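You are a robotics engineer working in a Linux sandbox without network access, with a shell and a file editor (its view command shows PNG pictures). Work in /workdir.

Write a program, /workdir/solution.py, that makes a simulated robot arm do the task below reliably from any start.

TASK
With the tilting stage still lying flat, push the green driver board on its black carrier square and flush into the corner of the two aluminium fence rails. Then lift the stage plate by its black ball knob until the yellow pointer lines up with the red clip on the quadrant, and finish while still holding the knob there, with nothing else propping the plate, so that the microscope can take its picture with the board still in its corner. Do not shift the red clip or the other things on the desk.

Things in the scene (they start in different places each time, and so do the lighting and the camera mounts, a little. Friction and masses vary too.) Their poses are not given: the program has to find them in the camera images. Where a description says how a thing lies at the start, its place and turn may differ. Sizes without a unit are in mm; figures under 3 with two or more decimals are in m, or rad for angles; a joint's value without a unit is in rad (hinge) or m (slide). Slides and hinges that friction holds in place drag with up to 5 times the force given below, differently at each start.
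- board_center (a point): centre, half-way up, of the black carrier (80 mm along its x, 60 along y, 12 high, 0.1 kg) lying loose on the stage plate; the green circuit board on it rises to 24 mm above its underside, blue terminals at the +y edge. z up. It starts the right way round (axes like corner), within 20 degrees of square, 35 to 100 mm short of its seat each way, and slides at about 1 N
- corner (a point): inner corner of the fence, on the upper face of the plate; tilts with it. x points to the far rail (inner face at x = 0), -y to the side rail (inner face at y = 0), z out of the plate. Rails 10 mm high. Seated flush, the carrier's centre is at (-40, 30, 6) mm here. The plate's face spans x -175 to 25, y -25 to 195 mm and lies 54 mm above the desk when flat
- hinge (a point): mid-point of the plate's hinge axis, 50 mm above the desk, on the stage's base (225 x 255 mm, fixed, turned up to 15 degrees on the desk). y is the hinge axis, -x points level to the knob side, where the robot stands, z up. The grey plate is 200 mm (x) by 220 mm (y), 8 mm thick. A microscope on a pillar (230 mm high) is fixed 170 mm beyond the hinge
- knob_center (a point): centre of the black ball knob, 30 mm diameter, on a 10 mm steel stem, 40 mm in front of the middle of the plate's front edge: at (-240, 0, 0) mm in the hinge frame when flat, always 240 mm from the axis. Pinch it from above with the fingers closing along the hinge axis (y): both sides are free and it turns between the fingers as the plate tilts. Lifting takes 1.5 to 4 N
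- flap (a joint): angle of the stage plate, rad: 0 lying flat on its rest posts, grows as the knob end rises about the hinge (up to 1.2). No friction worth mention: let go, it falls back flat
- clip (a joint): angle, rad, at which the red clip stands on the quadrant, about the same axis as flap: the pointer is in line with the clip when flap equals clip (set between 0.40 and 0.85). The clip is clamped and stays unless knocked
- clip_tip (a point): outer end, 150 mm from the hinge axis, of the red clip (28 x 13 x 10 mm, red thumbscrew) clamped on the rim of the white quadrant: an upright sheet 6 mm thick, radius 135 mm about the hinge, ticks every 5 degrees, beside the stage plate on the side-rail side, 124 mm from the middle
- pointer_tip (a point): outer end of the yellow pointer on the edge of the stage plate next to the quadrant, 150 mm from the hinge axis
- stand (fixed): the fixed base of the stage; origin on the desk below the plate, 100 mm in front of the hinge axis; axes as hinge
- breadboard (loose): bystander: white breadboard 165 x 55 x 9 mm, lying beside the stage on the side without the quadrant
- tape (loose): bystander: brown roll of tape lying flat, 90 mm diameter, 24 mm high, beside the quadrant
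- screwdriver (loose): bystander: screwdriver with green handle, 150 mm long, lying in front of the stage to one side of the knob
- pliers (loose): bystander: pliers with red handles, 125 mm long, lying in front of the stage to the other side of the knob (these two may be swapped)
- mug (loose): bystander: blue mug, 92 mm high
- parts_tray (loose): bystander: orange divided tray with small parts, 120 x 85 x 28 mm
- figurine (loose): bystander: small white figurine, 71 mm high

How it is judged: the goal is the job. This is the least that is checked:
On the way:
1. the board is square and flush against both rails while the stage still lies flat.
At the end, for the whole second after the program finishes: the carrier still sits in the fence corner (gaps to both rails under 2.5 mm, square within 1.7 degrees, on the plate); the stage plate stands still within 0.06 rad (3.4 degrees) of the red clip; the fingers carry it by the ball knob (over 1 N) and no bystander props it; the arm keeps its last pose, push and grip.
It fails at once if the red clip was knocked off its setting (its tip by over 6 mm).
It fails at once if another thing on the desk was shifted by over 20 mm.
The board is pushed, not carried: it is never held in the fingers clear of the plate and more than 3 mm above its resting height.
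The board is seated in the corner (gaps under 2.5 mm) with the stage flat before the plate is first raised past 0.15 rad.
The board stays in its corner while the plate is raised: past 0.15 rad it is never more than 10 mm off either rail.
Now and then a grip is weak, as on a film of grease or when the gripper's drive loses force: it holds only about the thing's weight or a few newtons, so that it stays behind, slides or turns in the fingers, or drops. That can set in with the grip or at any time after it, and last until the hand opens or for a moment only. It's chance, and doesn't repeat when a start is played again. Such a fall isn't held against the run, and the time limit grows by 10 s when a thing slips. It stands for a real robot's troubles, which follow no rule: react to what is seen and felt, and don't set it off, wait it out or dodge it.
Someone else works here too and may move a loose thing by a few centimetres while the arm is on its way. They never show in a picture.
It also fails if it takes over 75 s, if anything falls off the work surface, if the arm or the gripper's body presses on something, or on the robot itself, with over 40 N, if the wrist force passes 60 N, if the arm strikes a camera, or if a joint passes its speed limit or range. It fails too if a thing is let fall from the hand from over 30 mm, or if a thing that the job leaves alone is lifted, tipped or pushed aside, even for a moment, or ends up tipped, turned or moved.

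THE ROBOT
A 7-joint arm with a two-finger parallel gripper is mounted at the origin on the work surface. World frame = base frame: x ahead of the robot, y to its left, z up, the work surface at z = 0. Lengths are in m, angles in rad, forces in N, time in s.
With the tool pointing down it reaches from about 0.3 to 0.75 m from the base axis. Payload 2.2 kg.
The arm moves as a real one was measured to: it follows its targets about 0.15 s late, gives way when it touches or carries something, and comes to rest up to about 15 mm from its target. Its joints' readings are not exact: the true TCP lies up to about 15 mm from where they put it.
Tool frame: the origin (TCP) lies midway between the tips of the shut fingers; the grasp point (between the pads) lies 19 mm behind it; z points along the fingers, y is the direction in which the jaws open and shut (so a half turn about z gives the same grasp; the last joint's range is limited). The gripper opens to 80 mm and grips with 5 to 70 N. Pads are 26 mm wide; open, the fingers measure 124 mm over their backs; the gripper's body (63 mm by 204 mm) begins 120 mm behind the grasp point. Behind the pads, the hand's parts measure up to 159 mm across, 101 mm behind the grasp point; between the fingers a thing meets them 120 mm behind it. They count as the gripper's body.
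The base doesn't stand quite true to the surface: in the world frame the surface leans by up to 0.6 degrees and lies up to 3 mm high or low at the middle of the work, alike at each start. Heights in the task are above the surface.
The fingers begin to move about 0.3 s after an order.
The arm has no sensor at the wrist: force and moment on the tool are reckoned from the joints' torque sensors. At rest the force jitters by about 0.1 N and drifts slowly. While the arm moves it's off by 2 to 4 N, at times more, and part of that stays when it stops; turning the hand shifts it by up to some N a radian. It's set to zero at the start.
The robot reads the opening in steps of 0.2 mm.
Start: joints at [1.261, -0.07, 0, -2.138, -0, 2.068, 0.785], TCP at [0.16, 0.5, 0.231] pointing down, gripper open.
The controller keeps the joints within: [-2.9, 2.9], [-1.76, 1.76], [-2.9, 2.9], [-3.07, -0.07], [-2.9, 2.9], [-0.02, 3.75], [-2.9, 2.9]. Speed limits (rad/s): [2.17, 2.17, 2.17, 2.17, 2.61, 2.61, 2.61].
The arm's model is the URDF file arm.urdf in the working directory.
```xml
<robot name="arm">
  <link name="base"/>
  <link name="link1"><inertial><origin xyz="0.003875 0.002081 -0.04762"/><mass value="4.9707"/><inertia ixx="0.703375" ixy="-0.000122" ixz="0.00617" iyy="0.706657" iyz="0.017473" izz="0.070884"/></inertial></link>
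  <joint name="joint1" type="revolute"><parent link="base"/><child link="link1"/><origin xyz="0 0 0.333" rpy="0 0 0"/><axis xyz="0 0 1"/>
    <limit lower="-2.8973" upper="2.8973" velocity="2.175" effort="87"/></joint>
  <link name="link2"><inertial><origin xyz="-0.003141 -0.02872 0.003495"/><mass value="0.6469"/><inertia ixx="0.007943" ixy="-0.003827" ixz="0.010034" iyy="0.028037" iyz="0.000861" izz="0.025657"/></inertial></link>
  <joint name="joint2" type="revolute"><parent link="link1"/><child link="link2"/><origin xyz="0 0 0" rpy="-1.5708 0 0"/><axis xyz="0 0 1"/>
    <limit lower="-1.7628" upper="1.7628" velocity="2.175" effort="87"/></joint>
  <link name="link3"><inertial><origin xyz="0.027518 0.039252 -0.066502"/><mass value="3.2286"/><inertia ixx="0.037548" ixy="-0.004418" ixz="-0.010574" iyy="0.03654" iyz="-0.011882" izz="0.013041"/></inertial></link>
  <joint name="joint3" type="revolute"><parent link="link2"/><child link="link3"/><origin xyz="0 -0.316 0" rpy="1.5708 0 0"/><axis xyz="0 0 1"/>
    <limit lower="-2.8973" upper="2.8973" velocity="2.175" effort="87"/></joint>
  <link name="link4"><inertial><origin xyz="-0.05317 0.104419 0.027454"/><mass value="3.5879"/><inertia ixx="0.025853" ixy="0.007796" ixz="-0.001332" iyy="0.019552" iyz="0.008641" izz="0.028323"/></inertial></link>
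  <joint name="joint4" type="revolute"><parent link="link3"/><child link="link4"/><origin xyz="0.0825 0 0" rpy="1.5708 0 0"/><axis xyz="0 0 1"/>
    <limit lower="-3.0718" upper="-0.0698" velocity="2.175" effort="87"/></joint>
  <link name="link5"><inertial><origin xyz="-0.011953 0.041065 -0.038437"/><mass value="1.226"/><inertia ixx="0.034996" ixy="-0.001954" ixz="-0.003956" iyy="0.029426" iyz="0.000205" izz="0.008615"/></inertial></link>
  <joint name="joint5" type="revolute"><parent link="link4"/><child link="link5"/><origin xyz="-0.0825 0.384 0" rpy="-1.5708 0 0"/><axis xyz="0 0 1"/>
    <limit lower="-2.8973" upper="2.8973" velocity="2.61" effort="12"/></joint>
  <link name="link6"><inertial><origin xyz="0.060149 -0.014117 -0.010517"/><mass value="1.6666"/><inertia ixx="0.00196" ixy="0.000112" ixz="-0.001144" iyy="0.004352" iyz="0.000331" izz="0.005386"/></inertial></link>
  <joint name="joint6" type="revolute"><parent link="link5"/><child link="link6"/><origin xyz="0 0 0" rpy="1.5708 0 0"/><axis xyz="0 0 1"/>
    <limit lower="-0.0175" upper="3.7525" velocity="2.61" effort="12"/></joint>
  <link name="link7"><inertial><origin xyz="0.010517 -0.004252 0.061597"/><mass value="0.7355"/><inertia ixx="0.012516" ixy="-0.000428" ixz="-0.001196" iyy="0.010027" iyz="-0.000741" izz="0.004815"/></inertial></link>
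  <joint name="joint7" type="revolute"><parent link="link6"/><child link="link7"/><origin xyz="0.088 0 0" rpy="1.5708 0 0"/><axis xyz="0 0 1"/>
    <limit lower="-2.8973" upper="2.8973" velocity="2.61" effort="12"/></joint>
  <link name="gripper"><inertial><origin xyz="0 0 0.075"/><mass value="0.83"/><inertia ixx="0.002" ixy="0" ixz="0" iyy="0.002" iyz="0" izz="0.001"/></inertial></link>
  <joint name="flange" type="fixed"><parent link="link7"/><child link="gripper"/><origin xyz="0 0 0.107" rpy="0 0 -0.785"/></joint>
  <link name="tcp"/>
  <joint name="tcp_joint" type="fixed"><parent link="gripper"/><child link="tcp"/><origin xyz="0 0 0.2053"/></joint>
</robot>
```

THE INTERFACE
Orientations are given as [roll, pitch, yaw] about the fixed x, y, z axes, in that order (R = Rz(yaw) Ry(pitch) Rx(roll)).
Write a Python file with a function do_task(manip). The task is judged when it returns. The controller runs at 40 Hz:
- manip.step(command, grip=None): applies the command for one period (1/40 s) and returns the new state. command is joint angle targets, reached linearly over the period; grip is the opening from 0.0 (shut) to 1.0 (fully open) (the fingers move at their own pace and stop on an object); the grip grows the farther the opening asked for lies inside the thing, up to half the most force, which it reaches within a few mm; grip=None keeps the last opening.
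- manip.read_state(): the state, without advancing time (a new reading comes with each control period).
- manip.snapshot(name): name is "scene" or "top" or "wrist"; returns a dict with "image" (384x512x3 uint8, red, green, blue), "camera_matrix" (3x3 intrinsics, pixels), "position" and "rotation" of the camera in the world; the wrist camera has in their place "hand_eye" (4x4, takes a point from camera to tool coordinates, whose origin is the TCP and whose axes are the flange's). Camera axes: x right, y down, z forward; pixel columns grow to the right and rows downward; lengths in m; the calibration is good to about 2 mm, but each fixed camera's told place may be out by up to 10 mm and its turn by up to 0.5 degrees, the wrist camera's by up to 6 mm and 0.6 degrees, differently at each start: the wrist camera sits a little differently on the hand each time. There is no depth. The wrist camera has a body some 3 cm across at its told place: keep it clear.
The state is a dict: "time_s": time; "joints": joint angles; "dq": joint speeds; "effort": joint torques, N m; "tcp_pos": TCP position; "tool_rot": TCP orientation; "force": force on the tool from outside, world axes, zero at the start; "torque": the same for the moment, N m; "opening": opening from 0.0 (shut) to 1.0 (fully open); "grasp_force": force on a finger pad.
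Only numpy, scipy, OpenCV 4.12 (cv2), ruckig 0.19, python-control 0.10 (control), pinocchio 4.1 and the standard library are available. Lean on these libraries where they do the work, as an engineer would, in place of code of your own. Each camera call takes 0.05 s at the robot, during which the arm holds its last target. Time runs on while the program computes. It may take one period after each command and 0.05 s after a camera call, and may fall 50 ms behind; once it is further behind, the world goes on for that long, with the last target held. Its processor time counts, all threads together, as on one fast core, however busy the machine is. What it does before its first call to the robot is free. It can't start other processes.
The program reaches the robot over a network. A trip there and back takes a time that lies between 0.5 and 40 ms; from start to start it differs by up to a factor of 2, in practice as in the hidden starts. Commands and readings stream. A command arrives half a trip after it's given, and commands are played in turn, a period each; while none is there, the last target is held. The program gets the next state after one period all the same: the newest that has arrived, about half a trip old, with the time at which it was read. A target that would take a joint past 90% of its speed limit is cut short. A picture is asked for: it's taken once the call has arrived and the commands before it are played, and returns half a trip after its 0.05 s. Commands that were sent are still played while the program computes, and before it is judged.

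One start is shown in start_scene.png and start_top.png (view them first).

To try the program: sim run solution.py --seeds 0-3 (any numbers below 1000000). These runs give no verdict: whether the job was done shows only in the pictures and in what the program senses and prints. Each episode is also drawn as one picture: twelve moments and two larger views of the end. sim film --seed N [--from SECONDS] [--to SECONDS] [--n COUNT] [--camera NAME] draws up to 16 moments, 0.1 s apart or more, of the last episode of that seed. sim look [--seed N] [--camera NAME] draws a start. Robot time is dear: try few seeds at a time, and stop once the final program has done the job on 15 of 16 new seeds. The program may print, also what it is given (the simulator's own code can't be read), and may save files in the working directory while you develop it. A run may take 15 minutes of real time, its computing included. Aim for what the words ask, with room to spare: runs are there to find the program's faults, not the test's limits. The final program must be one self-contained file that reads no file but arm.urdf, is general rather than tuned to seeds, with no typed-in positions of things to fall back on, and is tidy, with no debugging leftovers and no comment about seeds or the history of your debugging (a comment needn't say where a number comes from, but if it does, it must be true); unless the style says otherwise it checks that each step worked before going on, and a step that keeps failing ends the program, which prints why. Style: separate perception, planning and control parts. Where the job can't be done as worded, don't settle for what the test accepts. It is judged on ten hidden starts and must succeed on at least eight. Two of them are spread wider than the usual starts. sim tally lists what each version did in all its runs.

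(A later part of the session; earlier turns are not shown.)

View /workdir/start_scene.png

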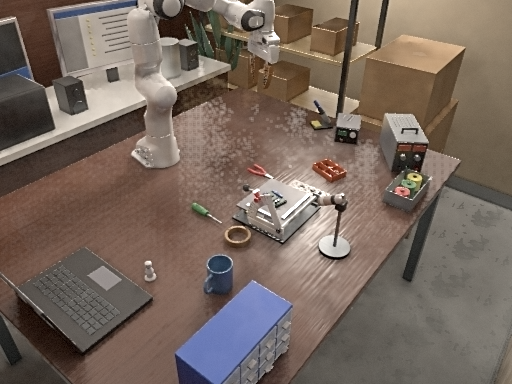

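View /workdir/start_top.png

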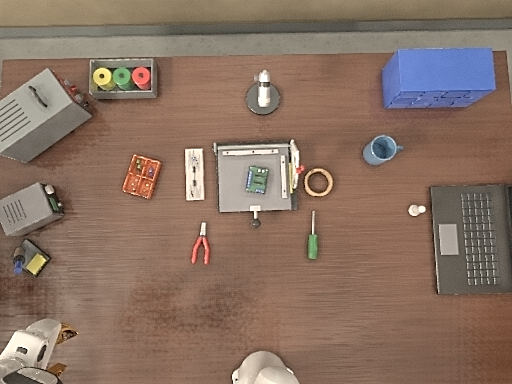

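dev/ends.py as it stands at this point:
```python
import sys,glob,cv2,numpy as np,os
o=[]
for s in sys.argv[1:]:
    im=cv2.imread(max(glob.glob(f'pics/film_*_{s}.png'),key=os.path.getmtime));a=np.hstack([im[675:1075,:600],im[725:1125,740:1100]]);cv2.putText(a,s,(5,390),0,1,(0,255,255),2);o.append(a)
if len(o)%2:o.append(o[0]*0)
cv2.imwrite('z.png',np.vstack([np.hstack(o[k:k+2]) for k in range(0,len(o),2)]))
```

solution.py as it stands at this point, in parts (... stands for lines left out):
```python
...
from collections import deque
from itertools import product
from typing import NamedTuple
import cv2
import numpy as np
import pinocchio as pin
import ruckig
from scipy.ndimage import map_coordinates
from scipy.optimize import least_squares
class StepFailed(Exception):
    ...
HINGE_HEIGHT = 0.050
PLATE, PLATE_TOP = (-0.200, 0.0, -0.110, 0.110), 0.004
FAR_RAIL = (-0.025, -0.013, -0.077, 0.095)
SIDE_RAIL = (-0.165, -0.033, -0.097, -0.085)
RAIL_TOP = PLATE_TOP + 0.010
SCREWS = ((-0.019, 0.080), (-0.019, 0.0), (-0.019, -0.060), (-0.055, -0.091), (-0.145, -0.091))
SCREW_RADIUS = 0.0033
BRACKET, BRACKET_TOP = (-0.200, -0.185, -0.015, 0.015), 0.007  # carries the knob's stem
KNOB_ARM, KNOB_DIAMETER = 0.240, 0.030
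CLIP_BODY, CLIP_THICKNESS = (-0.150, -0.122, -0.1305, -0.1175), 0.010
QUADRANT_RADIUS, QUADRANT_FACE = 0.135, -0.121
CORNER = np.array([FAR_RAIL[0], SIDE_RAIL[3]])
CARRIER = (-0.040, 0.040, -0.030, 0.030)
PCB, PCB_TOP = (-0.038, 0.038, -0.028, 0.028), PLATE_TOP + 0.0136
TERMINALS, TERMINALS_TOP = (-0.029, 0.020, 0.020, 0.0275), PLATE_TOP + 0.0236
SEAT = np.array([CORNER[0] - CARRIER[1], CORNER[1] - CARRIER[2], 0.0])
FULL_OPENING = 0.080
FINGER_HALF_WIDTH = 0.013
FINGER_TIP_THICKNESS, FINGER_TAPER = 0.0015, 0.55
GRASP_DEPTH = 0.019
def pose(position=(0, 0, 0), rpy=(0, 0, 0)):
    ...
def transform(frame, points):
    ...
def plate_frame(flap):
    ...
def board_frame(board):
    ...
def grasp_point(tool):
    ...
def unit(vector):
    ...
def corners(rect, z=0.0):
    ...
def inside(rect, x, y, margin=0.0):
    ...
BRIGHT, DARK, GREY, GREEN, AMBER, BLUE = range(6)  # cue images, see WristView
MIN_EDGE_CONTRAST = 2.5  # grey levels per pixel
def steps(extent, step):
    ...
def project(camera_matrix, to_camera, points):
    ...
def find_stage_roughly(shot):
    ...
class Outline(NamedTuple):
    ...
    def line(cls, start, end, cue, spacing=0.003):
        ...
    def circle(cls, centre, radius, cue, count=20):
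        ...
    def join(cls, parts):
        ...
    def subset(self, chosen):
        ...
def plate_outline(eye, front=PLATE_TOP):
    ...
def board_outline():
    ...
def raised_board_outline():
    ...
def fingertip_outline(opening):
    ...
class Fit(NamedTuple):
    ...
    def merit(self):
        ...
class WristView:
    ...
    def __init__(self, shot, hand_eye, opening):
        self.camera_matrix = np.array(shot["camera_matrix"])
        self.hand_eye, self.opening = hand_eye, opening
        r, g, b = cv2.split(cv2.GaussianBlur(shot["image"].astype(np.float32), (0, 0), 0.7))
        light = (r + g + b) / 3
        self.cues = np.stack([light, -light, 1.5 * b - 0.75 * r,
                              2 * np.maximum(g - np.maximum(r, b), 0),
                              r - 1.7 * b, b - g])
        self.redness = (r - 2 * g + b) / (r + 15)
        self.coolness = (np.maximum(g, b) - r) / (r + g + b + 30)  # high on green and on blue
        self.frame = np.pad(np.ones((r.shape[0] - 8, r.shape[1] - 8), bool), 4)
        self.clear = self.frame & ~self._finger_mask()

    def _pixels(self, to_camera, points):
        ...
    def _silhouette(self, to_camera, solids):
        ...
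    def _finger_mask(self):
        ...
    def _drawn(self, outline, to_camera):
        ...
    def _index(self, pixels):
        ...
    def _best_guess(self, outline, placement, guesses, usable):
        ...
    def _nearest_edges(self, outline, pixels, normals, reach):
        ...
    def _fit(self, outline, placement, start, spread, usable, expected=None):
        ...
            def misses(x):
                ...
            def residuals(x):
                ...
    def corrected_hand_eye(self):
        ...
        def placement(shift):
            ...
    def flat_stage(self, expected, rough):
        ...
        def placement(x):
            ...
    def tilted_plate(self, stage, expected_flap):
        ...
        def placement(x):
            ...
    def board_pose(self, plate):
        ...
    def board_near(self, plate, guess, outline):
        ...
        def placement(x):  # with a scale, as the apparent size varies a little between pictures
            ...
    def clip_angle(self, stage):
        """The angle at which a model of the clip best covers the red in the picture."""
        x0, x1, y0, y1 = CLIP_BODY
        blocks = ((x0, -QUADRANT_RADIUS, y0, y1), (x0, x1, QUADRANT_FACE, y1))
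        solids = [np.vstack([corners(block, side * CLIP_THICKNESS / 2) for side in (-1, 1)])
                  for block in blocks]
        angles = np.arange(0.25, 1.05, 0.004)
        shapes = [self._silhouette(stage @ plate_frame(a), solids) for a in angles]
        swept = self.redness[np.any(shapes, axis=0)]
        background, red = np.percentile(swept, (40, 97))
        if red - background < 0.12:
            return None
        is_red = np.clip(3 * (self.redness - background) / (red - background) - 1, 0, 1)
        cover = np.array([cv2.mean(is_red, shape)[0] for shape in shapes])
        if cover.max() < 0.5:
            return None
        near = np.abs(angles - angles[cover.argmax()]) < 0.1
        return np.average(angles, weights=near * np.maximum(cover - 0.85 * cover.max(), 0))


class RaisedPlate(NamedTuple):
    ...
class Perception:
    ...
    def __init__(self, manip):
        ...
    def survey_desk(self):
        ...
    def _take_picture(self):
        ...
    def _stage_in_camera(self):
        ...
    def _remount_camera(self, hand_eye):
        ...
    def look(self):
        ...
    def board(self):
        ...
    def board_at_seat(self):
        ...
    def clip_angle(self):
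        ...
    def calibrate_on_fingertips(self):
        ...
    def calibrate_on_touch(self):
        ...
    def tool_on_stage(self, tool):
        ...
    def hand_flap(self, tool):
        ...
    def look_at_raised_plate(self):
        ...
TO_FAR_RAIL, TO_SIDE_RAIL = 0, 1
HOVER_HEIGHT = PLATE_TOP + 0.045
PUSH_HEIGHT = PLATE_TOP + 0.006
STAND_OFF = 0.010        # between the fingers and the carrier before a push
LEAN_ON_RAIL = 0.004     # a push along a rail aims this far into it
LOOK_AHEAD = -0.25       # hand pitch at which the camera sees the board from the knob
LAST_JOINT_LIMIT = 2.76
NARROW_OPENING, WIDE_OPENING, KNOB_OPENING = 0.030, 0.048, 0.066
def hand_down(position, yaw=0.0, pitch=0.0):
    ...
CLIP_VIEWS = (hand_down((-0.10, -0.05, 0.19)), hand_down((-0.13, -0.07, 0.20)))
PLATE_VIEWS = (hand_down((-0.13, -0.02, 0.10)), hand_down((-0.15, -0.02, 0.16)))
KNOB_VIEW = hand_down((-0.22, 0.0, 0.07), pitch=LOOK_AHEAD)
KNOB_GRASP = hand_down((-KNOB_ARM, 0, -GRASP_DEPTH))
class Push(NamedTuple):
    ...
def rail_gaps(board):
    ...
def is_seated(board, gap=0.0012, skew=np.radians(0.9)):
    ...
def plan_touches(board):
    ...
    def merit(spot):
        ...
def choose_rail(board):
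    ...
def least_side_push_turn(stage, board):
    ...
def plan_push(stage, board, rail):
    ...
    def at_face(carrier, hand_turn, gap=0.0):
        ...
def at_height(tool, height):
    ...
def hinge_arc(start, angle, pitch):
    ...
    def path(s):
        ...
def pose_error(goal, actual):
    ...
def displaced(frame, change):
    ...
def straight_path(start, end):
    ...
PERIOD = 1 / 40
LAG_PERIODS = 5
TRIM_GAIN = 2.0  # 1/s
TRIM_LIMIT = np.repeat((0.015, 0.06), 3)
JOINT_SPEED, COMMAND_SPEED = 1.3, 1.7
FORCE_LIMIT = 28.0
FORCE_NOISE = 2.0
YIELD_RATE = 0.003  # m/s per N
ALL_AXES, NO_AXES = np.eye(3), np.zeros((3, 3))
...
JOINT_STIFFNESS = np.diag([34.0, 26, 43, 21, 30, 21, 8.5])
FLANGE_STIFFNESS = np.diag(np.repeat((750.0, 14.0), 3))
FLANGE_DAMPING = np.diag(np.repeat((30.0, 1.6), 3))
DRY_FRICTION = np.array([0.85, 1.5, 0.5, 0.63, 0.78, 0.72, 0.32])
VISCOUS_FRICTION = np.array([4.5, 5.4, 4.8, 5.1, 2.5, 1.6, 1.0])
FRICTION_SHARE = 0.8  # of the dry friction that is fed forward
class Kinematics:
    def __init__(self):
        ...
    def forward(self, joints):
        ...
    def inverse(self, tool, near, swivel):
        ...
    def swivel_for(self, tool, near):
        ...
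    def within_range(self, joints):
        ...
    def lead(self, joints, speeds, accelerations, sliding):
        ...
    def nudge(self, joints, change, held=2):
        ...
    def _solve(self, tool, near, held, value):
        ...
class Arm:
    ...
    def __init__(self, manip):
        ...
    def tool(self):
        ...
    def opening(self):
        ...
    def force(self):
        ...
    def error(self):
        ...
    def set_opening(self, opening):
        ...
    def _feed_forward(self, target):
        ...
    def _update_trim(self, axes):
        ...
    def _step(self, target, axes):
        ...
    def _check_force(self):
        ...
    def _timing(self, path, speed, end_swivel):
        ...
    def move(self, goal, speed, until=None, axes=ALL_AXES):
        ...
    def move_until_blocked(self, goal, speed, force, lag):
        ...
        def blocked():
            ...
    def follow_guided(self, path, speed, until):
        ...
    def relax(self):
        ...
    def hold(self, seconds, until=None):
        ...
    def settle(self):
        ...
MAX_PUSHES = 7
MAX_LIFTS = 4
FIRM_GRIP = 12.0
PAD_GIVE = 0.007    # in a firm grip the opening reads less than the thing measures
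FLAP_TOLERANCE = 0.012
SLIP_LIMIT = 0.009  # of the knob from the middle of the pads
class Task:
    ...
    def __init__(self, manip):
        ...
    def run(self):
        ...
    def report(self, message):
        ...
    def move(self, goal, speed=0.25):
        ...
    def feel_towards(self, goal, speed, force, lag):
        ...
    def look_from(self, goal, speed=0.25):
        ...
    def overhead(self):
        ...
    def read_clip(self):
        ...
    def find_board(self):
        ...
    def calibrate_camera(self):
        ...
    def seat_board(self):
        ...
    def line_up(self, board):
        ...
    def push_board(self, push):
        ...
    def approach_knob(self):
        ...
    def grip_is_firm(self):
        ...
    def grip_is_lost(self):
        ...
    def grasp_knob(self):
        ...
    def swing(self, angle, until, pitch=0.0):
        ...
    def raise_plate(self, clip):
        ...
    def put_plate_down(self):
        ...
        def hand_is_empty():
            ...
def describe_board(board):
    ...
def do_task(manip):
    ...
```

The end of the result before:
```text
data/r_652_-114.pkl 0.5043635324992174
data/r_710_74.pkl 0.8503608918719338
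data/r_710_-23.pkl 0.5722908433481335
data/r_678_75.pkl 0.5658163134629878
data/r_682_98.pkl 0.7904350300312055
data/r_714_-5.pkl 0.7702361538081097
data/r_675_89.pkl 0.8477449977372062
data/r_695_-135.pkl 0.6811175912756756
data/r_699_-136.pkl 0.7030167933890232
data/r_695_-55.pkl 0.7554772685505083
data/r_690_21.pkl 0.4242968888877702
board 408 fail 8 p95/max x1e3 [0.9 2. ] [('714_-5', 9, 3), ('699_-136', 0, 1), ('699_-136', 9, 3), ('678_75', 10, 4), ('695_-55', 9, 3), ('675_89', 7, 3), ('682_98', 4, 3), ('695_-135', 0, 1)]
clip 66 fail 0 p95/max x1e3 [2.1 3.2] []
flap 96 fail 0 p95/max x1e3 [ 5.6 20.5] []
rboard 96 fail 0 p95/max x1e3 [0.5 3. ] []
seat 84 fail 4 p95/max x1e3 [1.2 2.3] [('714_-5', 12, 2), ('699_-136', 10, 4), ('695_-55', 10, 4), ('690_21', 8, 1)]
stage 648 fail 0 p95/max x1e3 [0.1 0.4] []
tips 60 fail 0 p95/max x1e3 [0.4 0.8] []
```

```bash
cd /workdir; cp solution.py dev/keep.py; python3 - <<'E'
s=open('solution.py').read()
i=s.index('        self.cues = np.stack');j=s.index('        self.redness')
s=s[:i]+'''        self.cues = np.stack([light, -light, 1.5 * b - 0.75 * r, 2 * g - r - b, r - 1.7 * b, b - g])
'''+s[j:]
open('solution.py','w').write(s)
E
OMP_NUM_THREADS=1 python3 dev/stress.py | grep -v ^data; for f in data/r_{714_-5,678_75,675_89,710_74}.pkl; do python3 dev/show.py $f | grep -o 'B \[.*)' | tr '\n' ' '; echo; done
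```

```text
board 408 fail 2 p95/max x1e3 [1.1 2. ] [('678_75', 0, 5), ('695_-55', 3, 5)]
clip 66 fail 0 p95/max x1e3 [2.1 3.2] []
flap 96 fail 0 p95/max x1e3 [ 5.6 20.5] []
rboard 96 fail 0 p95/max x1e3 [0.5 3. ] []
seat 84 fail 1 p95/max x1e3 [1.5 1.8] [('714_-5', 12, 3)]
stage 648 fail 0 p95/max x1e3 [0.1 0.4] []
tips 60 fail 0 p95/max x1e3 [0.4 0.8] []
B [-128.21    7.99  -17.14] (94, 0.86) 
B [-119.35   -1.08  -14.51] (120, 0.94) 
B [-104.04   -8.48    6.23] (117, 0.91) B [-104.1    -8.55    6.22] (116, 0.91) 
B [-128.28    4.73   17.29] (106, 0.83) 
Traceback (most recent call last):
  File "/workdir/dev/show.py", line 28, in <module>
    b=v.board_pose(P);print('B',None if b is None else b*[1e3,1e3,57.3],last['f'],v.clip_angle(P))
                                                                                  ~~~~~~~~~~~~^^^
  File "/workdir/solution.py", line 411, in clip_angle
    background, red = np.percentile(swept, (40, 97))
                      ~~~~~~~~~~~~~^^^^^^^^^^^^^^^^^
IndexError: index -1 is out of bounds for axis 0 with size 0
Traceback (most recent call last):
  File "/workdir/dev/show.py", line 28, in <module>
    b=v.board_pose(P);print('B',None if b is None else b*[1e3,1e3,57.3],last['f'],v.clip_angle(P))
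                                                                                  ~~~~~~~~~~~~^^^
  File "/workdir/solution.py", line 411, in clip_angle
    background, red = np.percentile(swept, (40, 97))
                      ~~~~~~~~~~~~~^^^^^^^^^^^^^^^^^
IndexError: index -1 is out of bounds for axis 0 with size 0
Traceback (most recent call last):
  File "/workdir/dev/show.py", line 28, in <module>
    b=v.board_pose(P);print('B',None if b is None else b*[1e3,1e3,57.3],last['f'],v.clip_angle(P))
                                                                                  ~~~~~~~~~~~~^^^
  File "/workdir/solution.py", line 411, in clip_angle
    background, red = np.percentile(swept, (40, 97))
                      ~~~~~~~~~~~~~^^^^^^^^^^^^^^^^^
IndexError: index -1 is out of bounds for axis 0 with size 0
Traceback (most recent call last):
  File "/workdir/dev/show.py", line 28, in <module>
    b=v.board_pose(P);print('B',None if b is None else b*[1e3,1e3,57.3],last['f'],v.clip_angle(P))
                                                                                  ~~~~~~~~~~~~^^^
  File "/workdir/solution.py", line 411, in clip_angle
    background, red = np.percentile(swept, (40, 97))
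                      ~~~~~~~~~~~~~^^^^^^^^^^^^^^^^^
IndexError: index -1 is out of bounds for axis 0 with size 0
```

```bash
cd /workdir; python3 - <<'E'
s=open('solution.py').read()
s=s.replace("np.percentile(swept, (40, 97))","np.percentile(swept, (40, 97)) if swept.size else (0, 0)")
open('solution.py','w').write(s)
E
for f in data/r_{714_-5,678_75,675_89}.pkl; do python3 dev/show.py $f | grep -o 'B \[.*)' | tr '\n' ' '; echo; done; sim run solution.py --seeds 200-203; python3 dev/ends.py 200 201 202 203
```

View /workdir/z.png

```text
B [-128.21    7.99  -17.14] (94, 0.86) B [-128.2     8.08  -17.04] (97, 0.93) B [-128.33    7.88  -17.03] (119, 0.93) B [-129.34  -54.93    0.11] (121, 0.95) B [-129.29  -54.81    0.28] (115, 0.9) B [-64.78 -52.57   0.13] (117, 0.91) B [-64.91 -52.49   0.13] (120, 0.94) B [-65.26 -54.86   0.11] (117, 0.91) B [-65.15 -54.87   0.15] (112, 0.88) B [-65.06 -54.84   0.22] (110, 0.86) B [-65.07 -54.89   0.13] (113, 0.88) B [-65.04 -54.82   0.14] (113, 0.88) 
B [-119.35   -1.08  -14.51] (120, 0.94) B [-119.46   -1.16  -14.37] (111, 0.97) B [-119.54   -1.09  -14.48] (128, 1.0) B [-117.97  -54.99    0.08] (126, 0.98) B [-117.91  -54.92    0.14] (123, 0.96) B [-65.03 -55.     0.02] (118, 0.92) B [-64.89 -54.81   0.2 ] (119, 0.93) B [-64.93 -54.84   0.14] (112, 0.88) B [-64.95 -54.71   0.11] (118, 0.92) B [-64.91 -54.84   0.24] (114, 0.89) 
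B [-104.04   -8.48    6.23] (117, 0.91) B [-104.1    -8.55    6.22] (116, 0.91) B [-104.1    -8.63    6.23] (109, 0.97) B [-104.17   -8.6     6.08] (125, 0.98) B [-102.51  -54.98    0.02] (122, 0.95) B [-102.57  -54.86    0.14] (121, 0.95) B [-102.33  -54.82    0.17] (117, 0.91) B [-102.38  -54.87    0.  ] (115, 0.9) 
seed 200: ran (33.16 s, 0.57 s of it while the program computed)
  peaks (forces smoothed over 0.04 s; joint_speed as a share of its limit): {'wrist_N': 8.08, 'joint_speed': 0.51}
  printed:
      2.8 s  the clip stands at 0.520 rad
      8.1 s  the board is 50.3 mm off the far rail, 76.7 mm off the side rail, -4.9 degrees off square
     16.2 s  the board is 45.7 mm off the far rail, 0.1 mm off the side rail, -0.1 degrees off square
     23.7 s  the board is -0.3 mm off the far rail, 0.3 mm off the side rail, 0.0 degrees off square
     31.8 s  holding the plate at 0.525 rad; the board is -0.1 mm off the far rail, -0.2 mm off the side rail, -0.0 degrees off square
seed 201: ran (34.82 s, 0.68 s of it while the program computed)
  peaks (forces smoothed over 0.04 s; joint_speed as a share of its limit): {'wrist_N': 7.96, 'joint_speed': 0.54}
  printed:
      3.0 s  the clip stands at 0.738 rad
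      8.4 s  the board is 45.4 mm off the far rail, 72.3 mm off the side rail, 1.7 degrees off square
     16.4 s  the board is 42.6 mm off the far rail, 0.0 mm off the side rail, 0.0 degrees off square
     23.9 s  the board is 0.1 mm off the far rail, 0.0 mm off the side rail, -0.0 degrees off square
     33.5 s  holding the plate at 0.737 rad; the board is -0.3 mm off the far rail, -0.1 mm off the side rail, 0.2 degrees off square
seed 202: ran (32.65 s, 0.58 s of it while the program computed)
  peaks (forces smoothed over 0.04 s; joint_speed as a share of its limit): {'wrist_N': 8.04, 'joint_speed': 0.53}
  printed:
      2.8 s  the clip stands at 0.414 rad
      8.2 s  the board is 63.4 mm off the far rail, 76.1 mm off the side rail, 12.7 degrees off square
     16.0 s  the board is 52.8 mm off the far rail, 0.1 mm off the side rail, 0.1 degrees off square
     23.6 s  the board is -0.1 mm off the far rail, 0.3 mm off the side rail, -0.0 degrees off square
     31.3 s  holding the plate at 0.416 rad; the board is -0.1 mm off the far rail, 0.0 mm off the side rail, -0.1 degrees off square
seed 203: ran (33.51 s, 0.6 s of it while the program computed)
  peaks (forces smoothed over 0.04 s; joint_speed as a share of its limit): {'wrist_N': 8.77, 'joint_speed': 0.52}
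  printed:
      2.8 s  the clip stands at 0.438 rad
      8.1 s  the board is 56.7 mm off the far rail, 93.5 mm off the side rail, -2.3 degrees off square
     16.6 s  the board is 53.9 mm off the far rail, 0.0 mm off the side rail, 0.1 degrees off square
     24.3 s  the board is 0.0 mm off the far rail, 1.0 mm off the side rail, -0.0 degrees off square
     32.2 s  holding the plate at 0.445 rad; the board is -0.1 mm off the far rail, 0.0 mm off the side rail, -0.1 degrees off square
seed 200 drawn, picture: /workdir/pics/film_23_200.png
seed 201 drawn, picture: /workdir/pics/film_23_201.png
seed 202 drawn, picture: /workdir/pics/film_23_202.png
seed 203 drawn, picture: /workdir/pics/film_23_203.png
4 run
```

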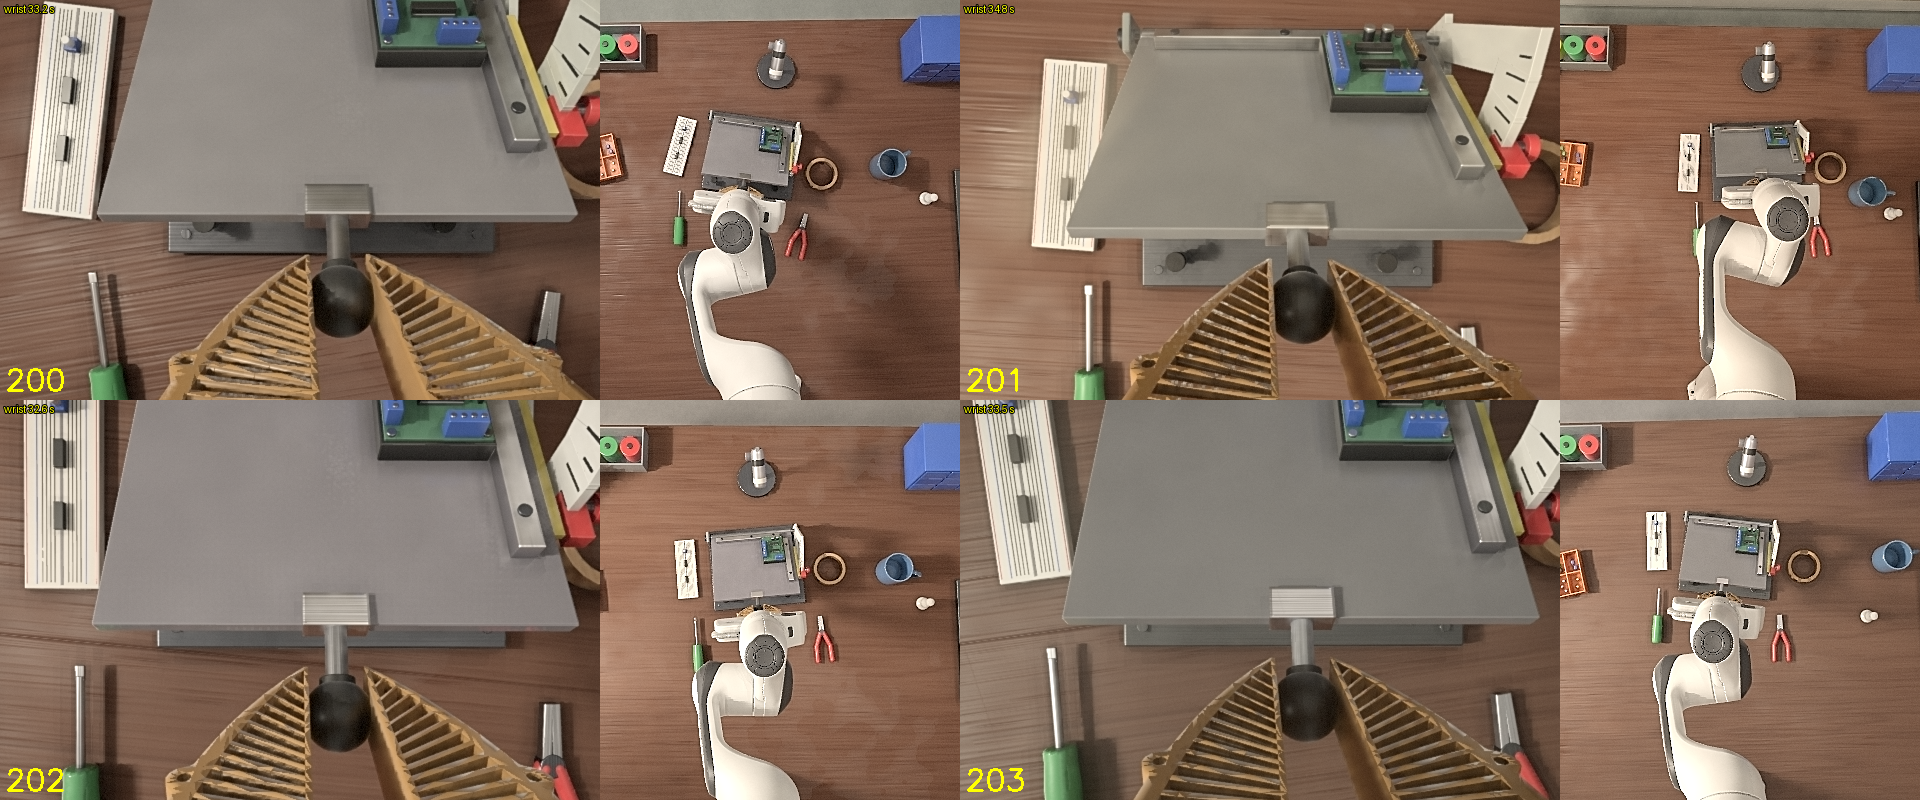

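```bash
cd /workdir; sim run solution.py --seeds 204-209 | grep -v drawn; python3 dev/ends.py 204 205 206 207 208 209
```

View /workdir/z.png

```text
seed 204: ran (33.3 s, 0.57 s of it while the program computed)
  peaks (forces smoothed over 0.04 s; joint_speed as a share of its limit): {'wrist_N': 8.04, 'joint_speed': 0.52}
  printed:
      2.9 s  the clip stands at 0.686 rad
      8.7 s  the board is 69.7 mm off the far rail, 58.4 mm off the side rail, -8.6 degrees off square
     16.3 s  the board is 64.0 mm off the far rail, -0.0 mm off the side rail, 0.1 degrees off square
     24.1 s  the board is 0.2 mm off the far rail, 1.0 mm off the side rail, 0.0 degrees off square
     32.0 s  holding the plate at 0.679 rad; the board is -0.4 mm off the far rail, 0.1 mm off the side rail, -0.1 degrees off square
seed 205: ran (33.9 s, 0.62 s of it while the program computed)
  peaks (forces smoothed over 0.04 s; joint_speed as a share of its limit): {'wrist_N': 10.93, 'joint_speed': 0.52}
  printed:
      2.9 s  the clip stands at 0.445 rad
      9.0 s  the board is 61.5 mm off the far rail, 59.7 mm off the side rail, -15.1 degrees off square
     16.8 s  the board is 52.8 mm off the far rail, 0.0 mm off the side rail, -0.1 degrees off square
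     24.5 s  the board is 0.0 mm off the far rail, 0.1 mm off the side rail, 0.1 degrees off square
     32.6 s  holding the plate at 0.445 rad; the board is -0.0 mm off the far rail, 0.1 mm off the side rail, 0.2 degrees off square
seed 206: ran (33.61 s, 0.62 s of it while the program computed)
  peaks (forces smoothed over 0.04 s; joint_speed as a share of its limit): {'wrist_N': 9.76, 'joint_speed': 0.51}
  printed:
      2.8 s  the clip stands at 0.736 rad
      8.8 s  the board is 46.5 mm off the far rail, 56.6 mm off the side rail, 13.7 degrees off square
     16.1 s  the board is 35.1 mm off the far rail, 0.2 mm off the side rail, -0.1 degrees off square
     23.4 s  the board is 0.1 mm off the far rail, 1.0 mm off the side rail, 0.0 degrees off square
     32.3 s  holding the plate at 0.747 rad; the board is -0.0 mm off the far rail, 0.1 mm off the side rail, 0.1 degrees off square
seed 207: ran (33.49 s, 0.61 s of it while the program computed)
  peaks (forces smoothed over 0.04 s; joint_speed as a share of its limit): {'wrist_N': 8.01, 'joint_speed': 0.54}
  printed:
      3.0 s  the clip stands at 0.541 rad
      8.5 s  the board is 45.2 mm off the far rail, 74.7 mm off the side rail, -7.9 degrees off square
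     16.6 s  the board is 40.4 mm off the far rail, 0.1 mm off the side rail, 0.1 degrees off square
     23.9 s  the board is 0.2 mm off the far rail, 0.1 mm off the side rail, 0.1 degrees off square
     32.2 s  holding the plate at 0.544 rad; the board is -0.1 mm off the far rail, -0.7 mm off the side rail, -0.2 degrees off square
seed 208: ran (34.12 s, 0.53 s of it while the program computed)
  peaks (forces smoothed over 0.04 s; joint_speed as a share of its limit): {'wrist_N': 7.86, 'joint_speed': 0.53}
  printed:
      2.7 s  the clip stands at 0.823 rad
      8.3 s  the board is 47.7 mm off the far rail, 100.4 mm off the side rail, 16.9 degrees off square
     16.2 s  the board is 34.7 mm off the far rail, 0.1 mm off the side rail, 0.1 degrees off square
     23.6 s  the board is 0.1 mm off the far rail, 0.2 mm off the side rail, 0.0 degrees off square
     32.8 s  holding the plate at 0.820 rad; the board is 0.2 mm off the far rail, -0.0 mm off the side rail, 0.1 degrees off square
seed 209: ran (34.05 s, 0.57 s of it while the program computed)
  peaks (forces smoothed over 0.04 s; joint_speed as a share of its limit): {'wrist_N': 7.85, 'joint_speed': 0.52}
  printed:
      2.9 s  the clip stands at 0.649 rad
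      8.3 s  the board is 65.5 mm off the far rail, 90.3 mm off the side rail, 8.0 degrees off square
     16.5 s  the board is 57.9 mm off the far rail, 0.0 mm off the side rail, -0.0 degrees off square
     24.2 s  the board is 0.0 mm off the far rail, 0.4 mm off the side rail, 0.1 degrees off square
     32.7 s  holding the plate at 0.656 rad; the board is -0.1 mm off the far rail, 0.1 mm off the side rail, 0.1 degrees off square
6 run
```

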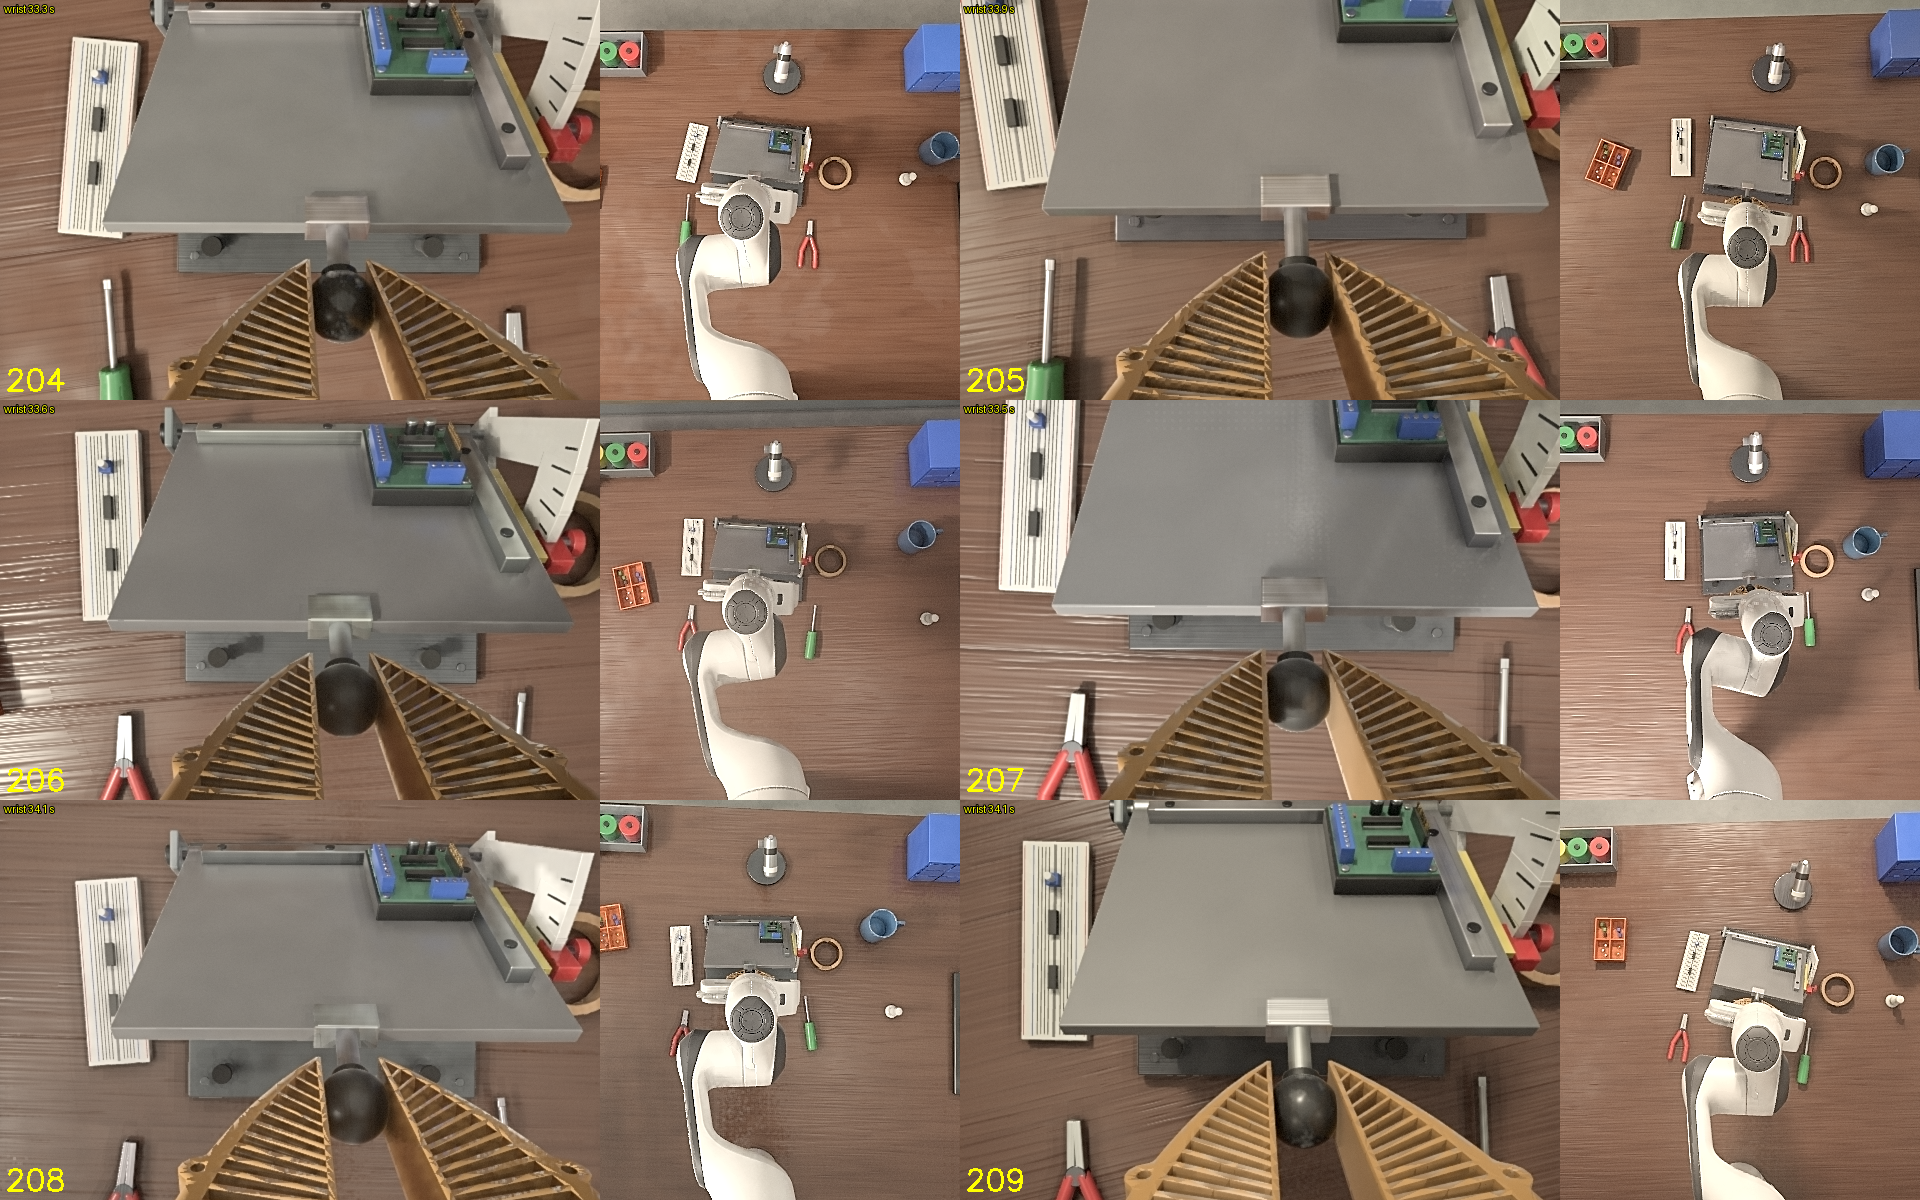

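```bash
cd /workdir; sim run solution.py --seeds 210-215 | grep -v drawn; python3 dev/ends.py 210 211 212 213 214 215; sim tally
```

View /workdir/z.png

```text
seed 210: ran (33.37 s, 0.55 s of it while the program computed)
  peaks (forces smoothed over 0.04 s; joint_speed as a share of its limit): {'wrist_N': 8.01, 'joint_speed': 0.54}
  printed:
      2.8 s  the clip stands at 0.452 rad
      8.3 s  the board is 65.3 mm off the far rail, 74.9 mm off the side rail, -1.4 degrees off square
     16.3 s  the board is 62.8 mm off the far rail, 0.1 mm off the side rail, 0.2 degrees off square
     24.2 s  the board is 0.2 mm off the far rail, 0.8 mm off the side rail, -0.2 degrees off square
     32.1 s  holding the plate at 0.450 rad; the board is -0.0 mm off the far rail, -0.1 mm off the side rail, -0.2 degrees off square
seed 211: ran (35.93 s, 0.74 s of it while the program computed)
  peaks (forces smoothed over 0.04 s; joint_speed as a share of its limit): {'wrist_N': 10.08, 'joint_speed': 0.55}
  printed:
      2.8 s  the clip stands at 0.671 rad
      8.4 s  the board is 56.4 mm off the far rail, 101.6 mm off the side rail, 2.5 degrees off square
     17.1 s  the board is 53.2 mm off the far rail, 0.1 mm off the side rail, 0.1 degrees off square
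     24.8 s  the board is -0.4 mm off the far rail, 0.0 mm off the side rail, 0.1 degrees off square
     34.6 s  holding the plate at 0.675 rad; the board is -0.0 mm off the far rail, 0.0 mm off the side rail, 0.1 degrees off square
seed 212: ran (33.93 s, 0.65 s of it while the program computed)
  peaks (forces smoothed over 0.04 s; joint_speed as a share of its limit): {'wrist_N': 8.74, 'joint_speed': 0.54}
  printed:
      2.8 s  the clip stands at 0.590 rad
      8.8 s  the board is 62.5 mm off the far rail, 52.3 mm off the side rail, 5.3 degrees off square
     16.4 s  the board is 57.6 mm off the far rail, -0.0 mm off the side rail, 0.0 degrees off square
     24.1 s  the board is -0.1 mm off the far rail, 0.4 mm off the side rail, 0.2 degrees off square
     32.6 s  holding the plate at 0.591 rad; the board is -0.1 mm off the far rail, 0.1 mm off the side rail, 0.2 degrees off square
seed 213: ran (34.18 s, 0.61 s of it while the program computed)
  peaks (forces smoothed over 0.04 s; joint_speed as a share of its limit): {'wrist_N': 7.85, 'joint_speed': 0.53}
  printed:
      2.8 s  the clip stands at 0.595 rad
      8.2 s  the board is 62.4 mm off the far rail, 102.2 mm off the side rail, -15.7 degrees off square
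     16.9 s  the board is 52.3 mm off the far rail, 0.1 mm off the side rail, 0.0 degrees off square
     24.4 s  the board is -0.2 mm off the far rail, 0.1 mm off the side rail, -0.1 degrees off square
     32.9 s  holding the plate at 0.597 rad; the board is -0.1 mm off the far rail, 0.0 mm off the side rail, 0.2 degrees off square
seed 214: ran (32.92 s, 0.42 s of it while the program computed)
  peaks (forces smoothed over 0.04 s; joint_speed as a share of its limit): {'wrist_N': 8.07, 'joint_speed': 0.53}
  printed:
      2.7 s  the clip stands at 0.594 rad
      8.0 s  the board is 62.0 mm off the far rail, 103.5 mm off the side rail, -18.0 degrees off square
     16.5 s  the board is 50.2 mm off the far rail, 0.1 mm off the side rail, -0.2 degrees off square
     24.2 s  the board is -0.1 mm off the far rail, 0.0 mm off the side rail, 0.1 degrees off square
     31.6 s  holding the plate at 0.583 rad; the board is -0.3 mm off the far rail, -0.3 mm off the side rail, -0.1 degrees off square
seed 215: ran (33.82 s, 0.56 s of it while the program computed)
  peaks (forces smoothed over 0.04 s; joint_speed as a share of its limit): {'wrist_N': 11.26, 'joint_speed': 0.54}
  printed:
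      3.0 s  the clip stands at 0.603 rad
      8.9 s  the board is 50.9 mm off the far rail, 47.1 mm off the side rail, 3.1 degrees off square
     16.3 s  the board is 47.4 mm off the far rail, 0.2 mm off the side rail, -0.1 degrees off square
     24.0 s  the board is -0.2 mm off the far rail, 0.4 mm off the side rail, 0.1 degrees off square
     32.5 s  holding the plate at 0.607 rad; the board is -0.3 mm off the far rail, -0.1 mm off the side rail, 0.1 degrees off square
6 run
version 1, dev/p0.py: 1 runs, on seeds 0; peak wrist force 0 N, highest fall 0 mm, largest shift of a thing to be left alone 0 mm
version 2, dev/p1.py: 2 runs, on seeds 1-2; peak wrist force 1 N, highest fall 0 mm, largest shift of a thing to be left alone 0 mm
version 3, dev/logged.py: 1 runs, on seeds 2; peak wrist force 20 N, highest fall 0 mm, largest shift of a thing to be left alone 0 mm
version 4, dev/logged.py: 3 runs, on seeds 3-5; peak wrist force 9 N, highest fall 0 mm, largest shift of a thing to be left alone 0 mm
version 5, dev/logged.py: 3 runs, on seeds 11-12,35; peak wrist force 9 N, highest fall 0 mm, largest shift of a thing to be left alone 0 mm
version 6, dev/logged.py: 2 runs, on seeds 18,35; peak wrist force 11 N, highest fall 0 mm, largest shift of a thing to be left alone 0 mm
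version 7, dev/forced.py: 1 runs, on seeds 28; peak wrist force 10 N, highest fall 0 mm, largest shift of a thing to be left alone 0 mm
version 8, solution.py: 4 runs, on seeds 100-103; peak wrist force 8 N, highest fall 0 mm, largest shift of a thing to be left alone 0 mm
version 9, dev/logged.py: 2 runs, on seeds 100,103; peak wrist force 8 N, highest fall 0 mm, largest shift of a thing to be left alone 0 mm
version 10, solution.py as it stands: 16 runs, on seeds 200-215; peak wrist force 11 N, highest fall 0 mm, largest shift of a thing to be left alone 0 mm
```

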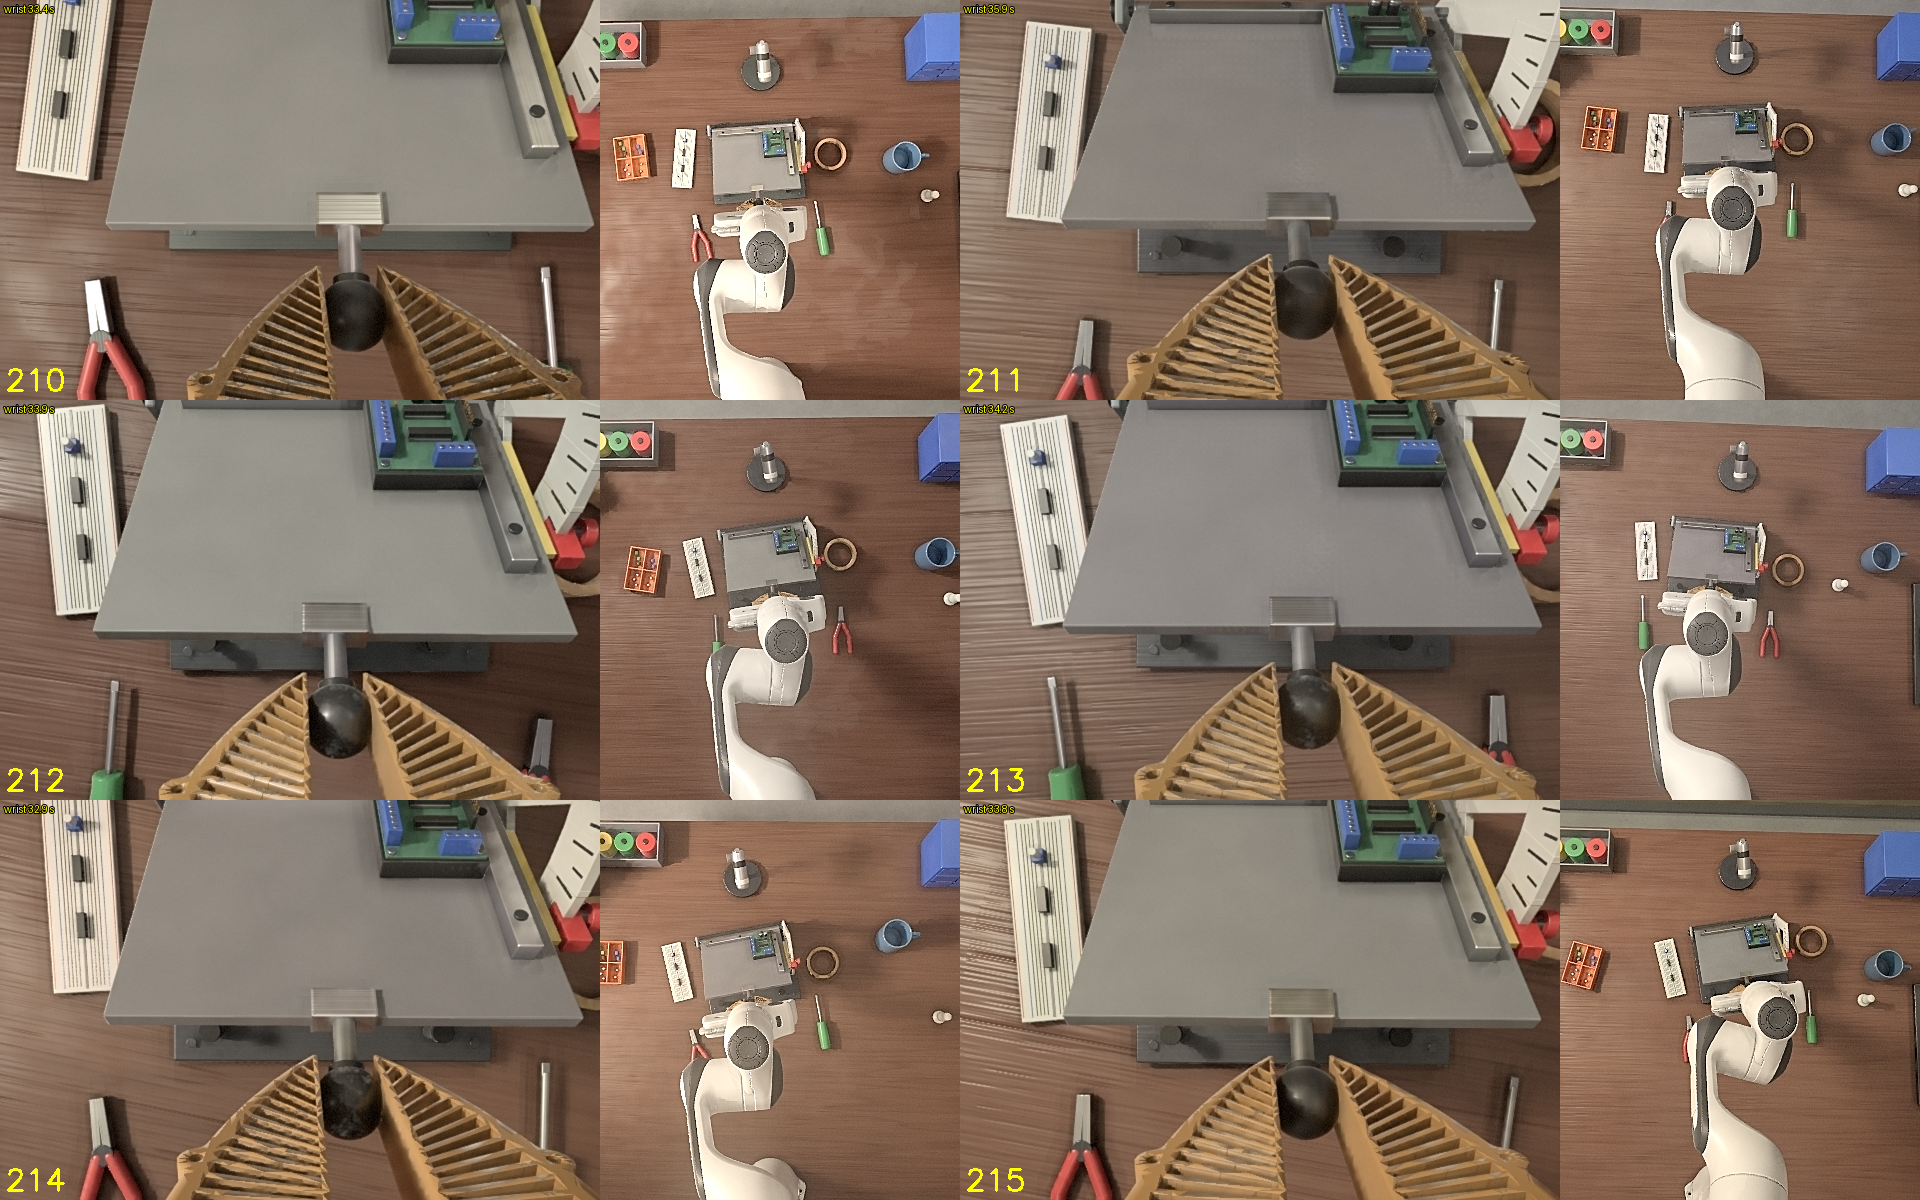

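```bash
cd /workdir; rm -rf z*.png y?.png looks __pycache__ dev/__pycache__; grep -niE "seed|debug|pickle|open\(|todo" solution.py; grep -E "^(import|from)" solution.py; sim tally | tail -1
```

```text
from collections import deque
from itertools import product
from typing import NamedTuple
import cv2
import numpy as np
import pinocchio as pin
import ruckig
from scipy.ndimage import map_coordinates
from scipy.optimize import least_squares
version 10, solution.py as it stands: 16 runs, on seeds 200-215; peak wrist force 11 N, highest fall 0 mm, largest shift of a thing to be left alone 0 mm
```

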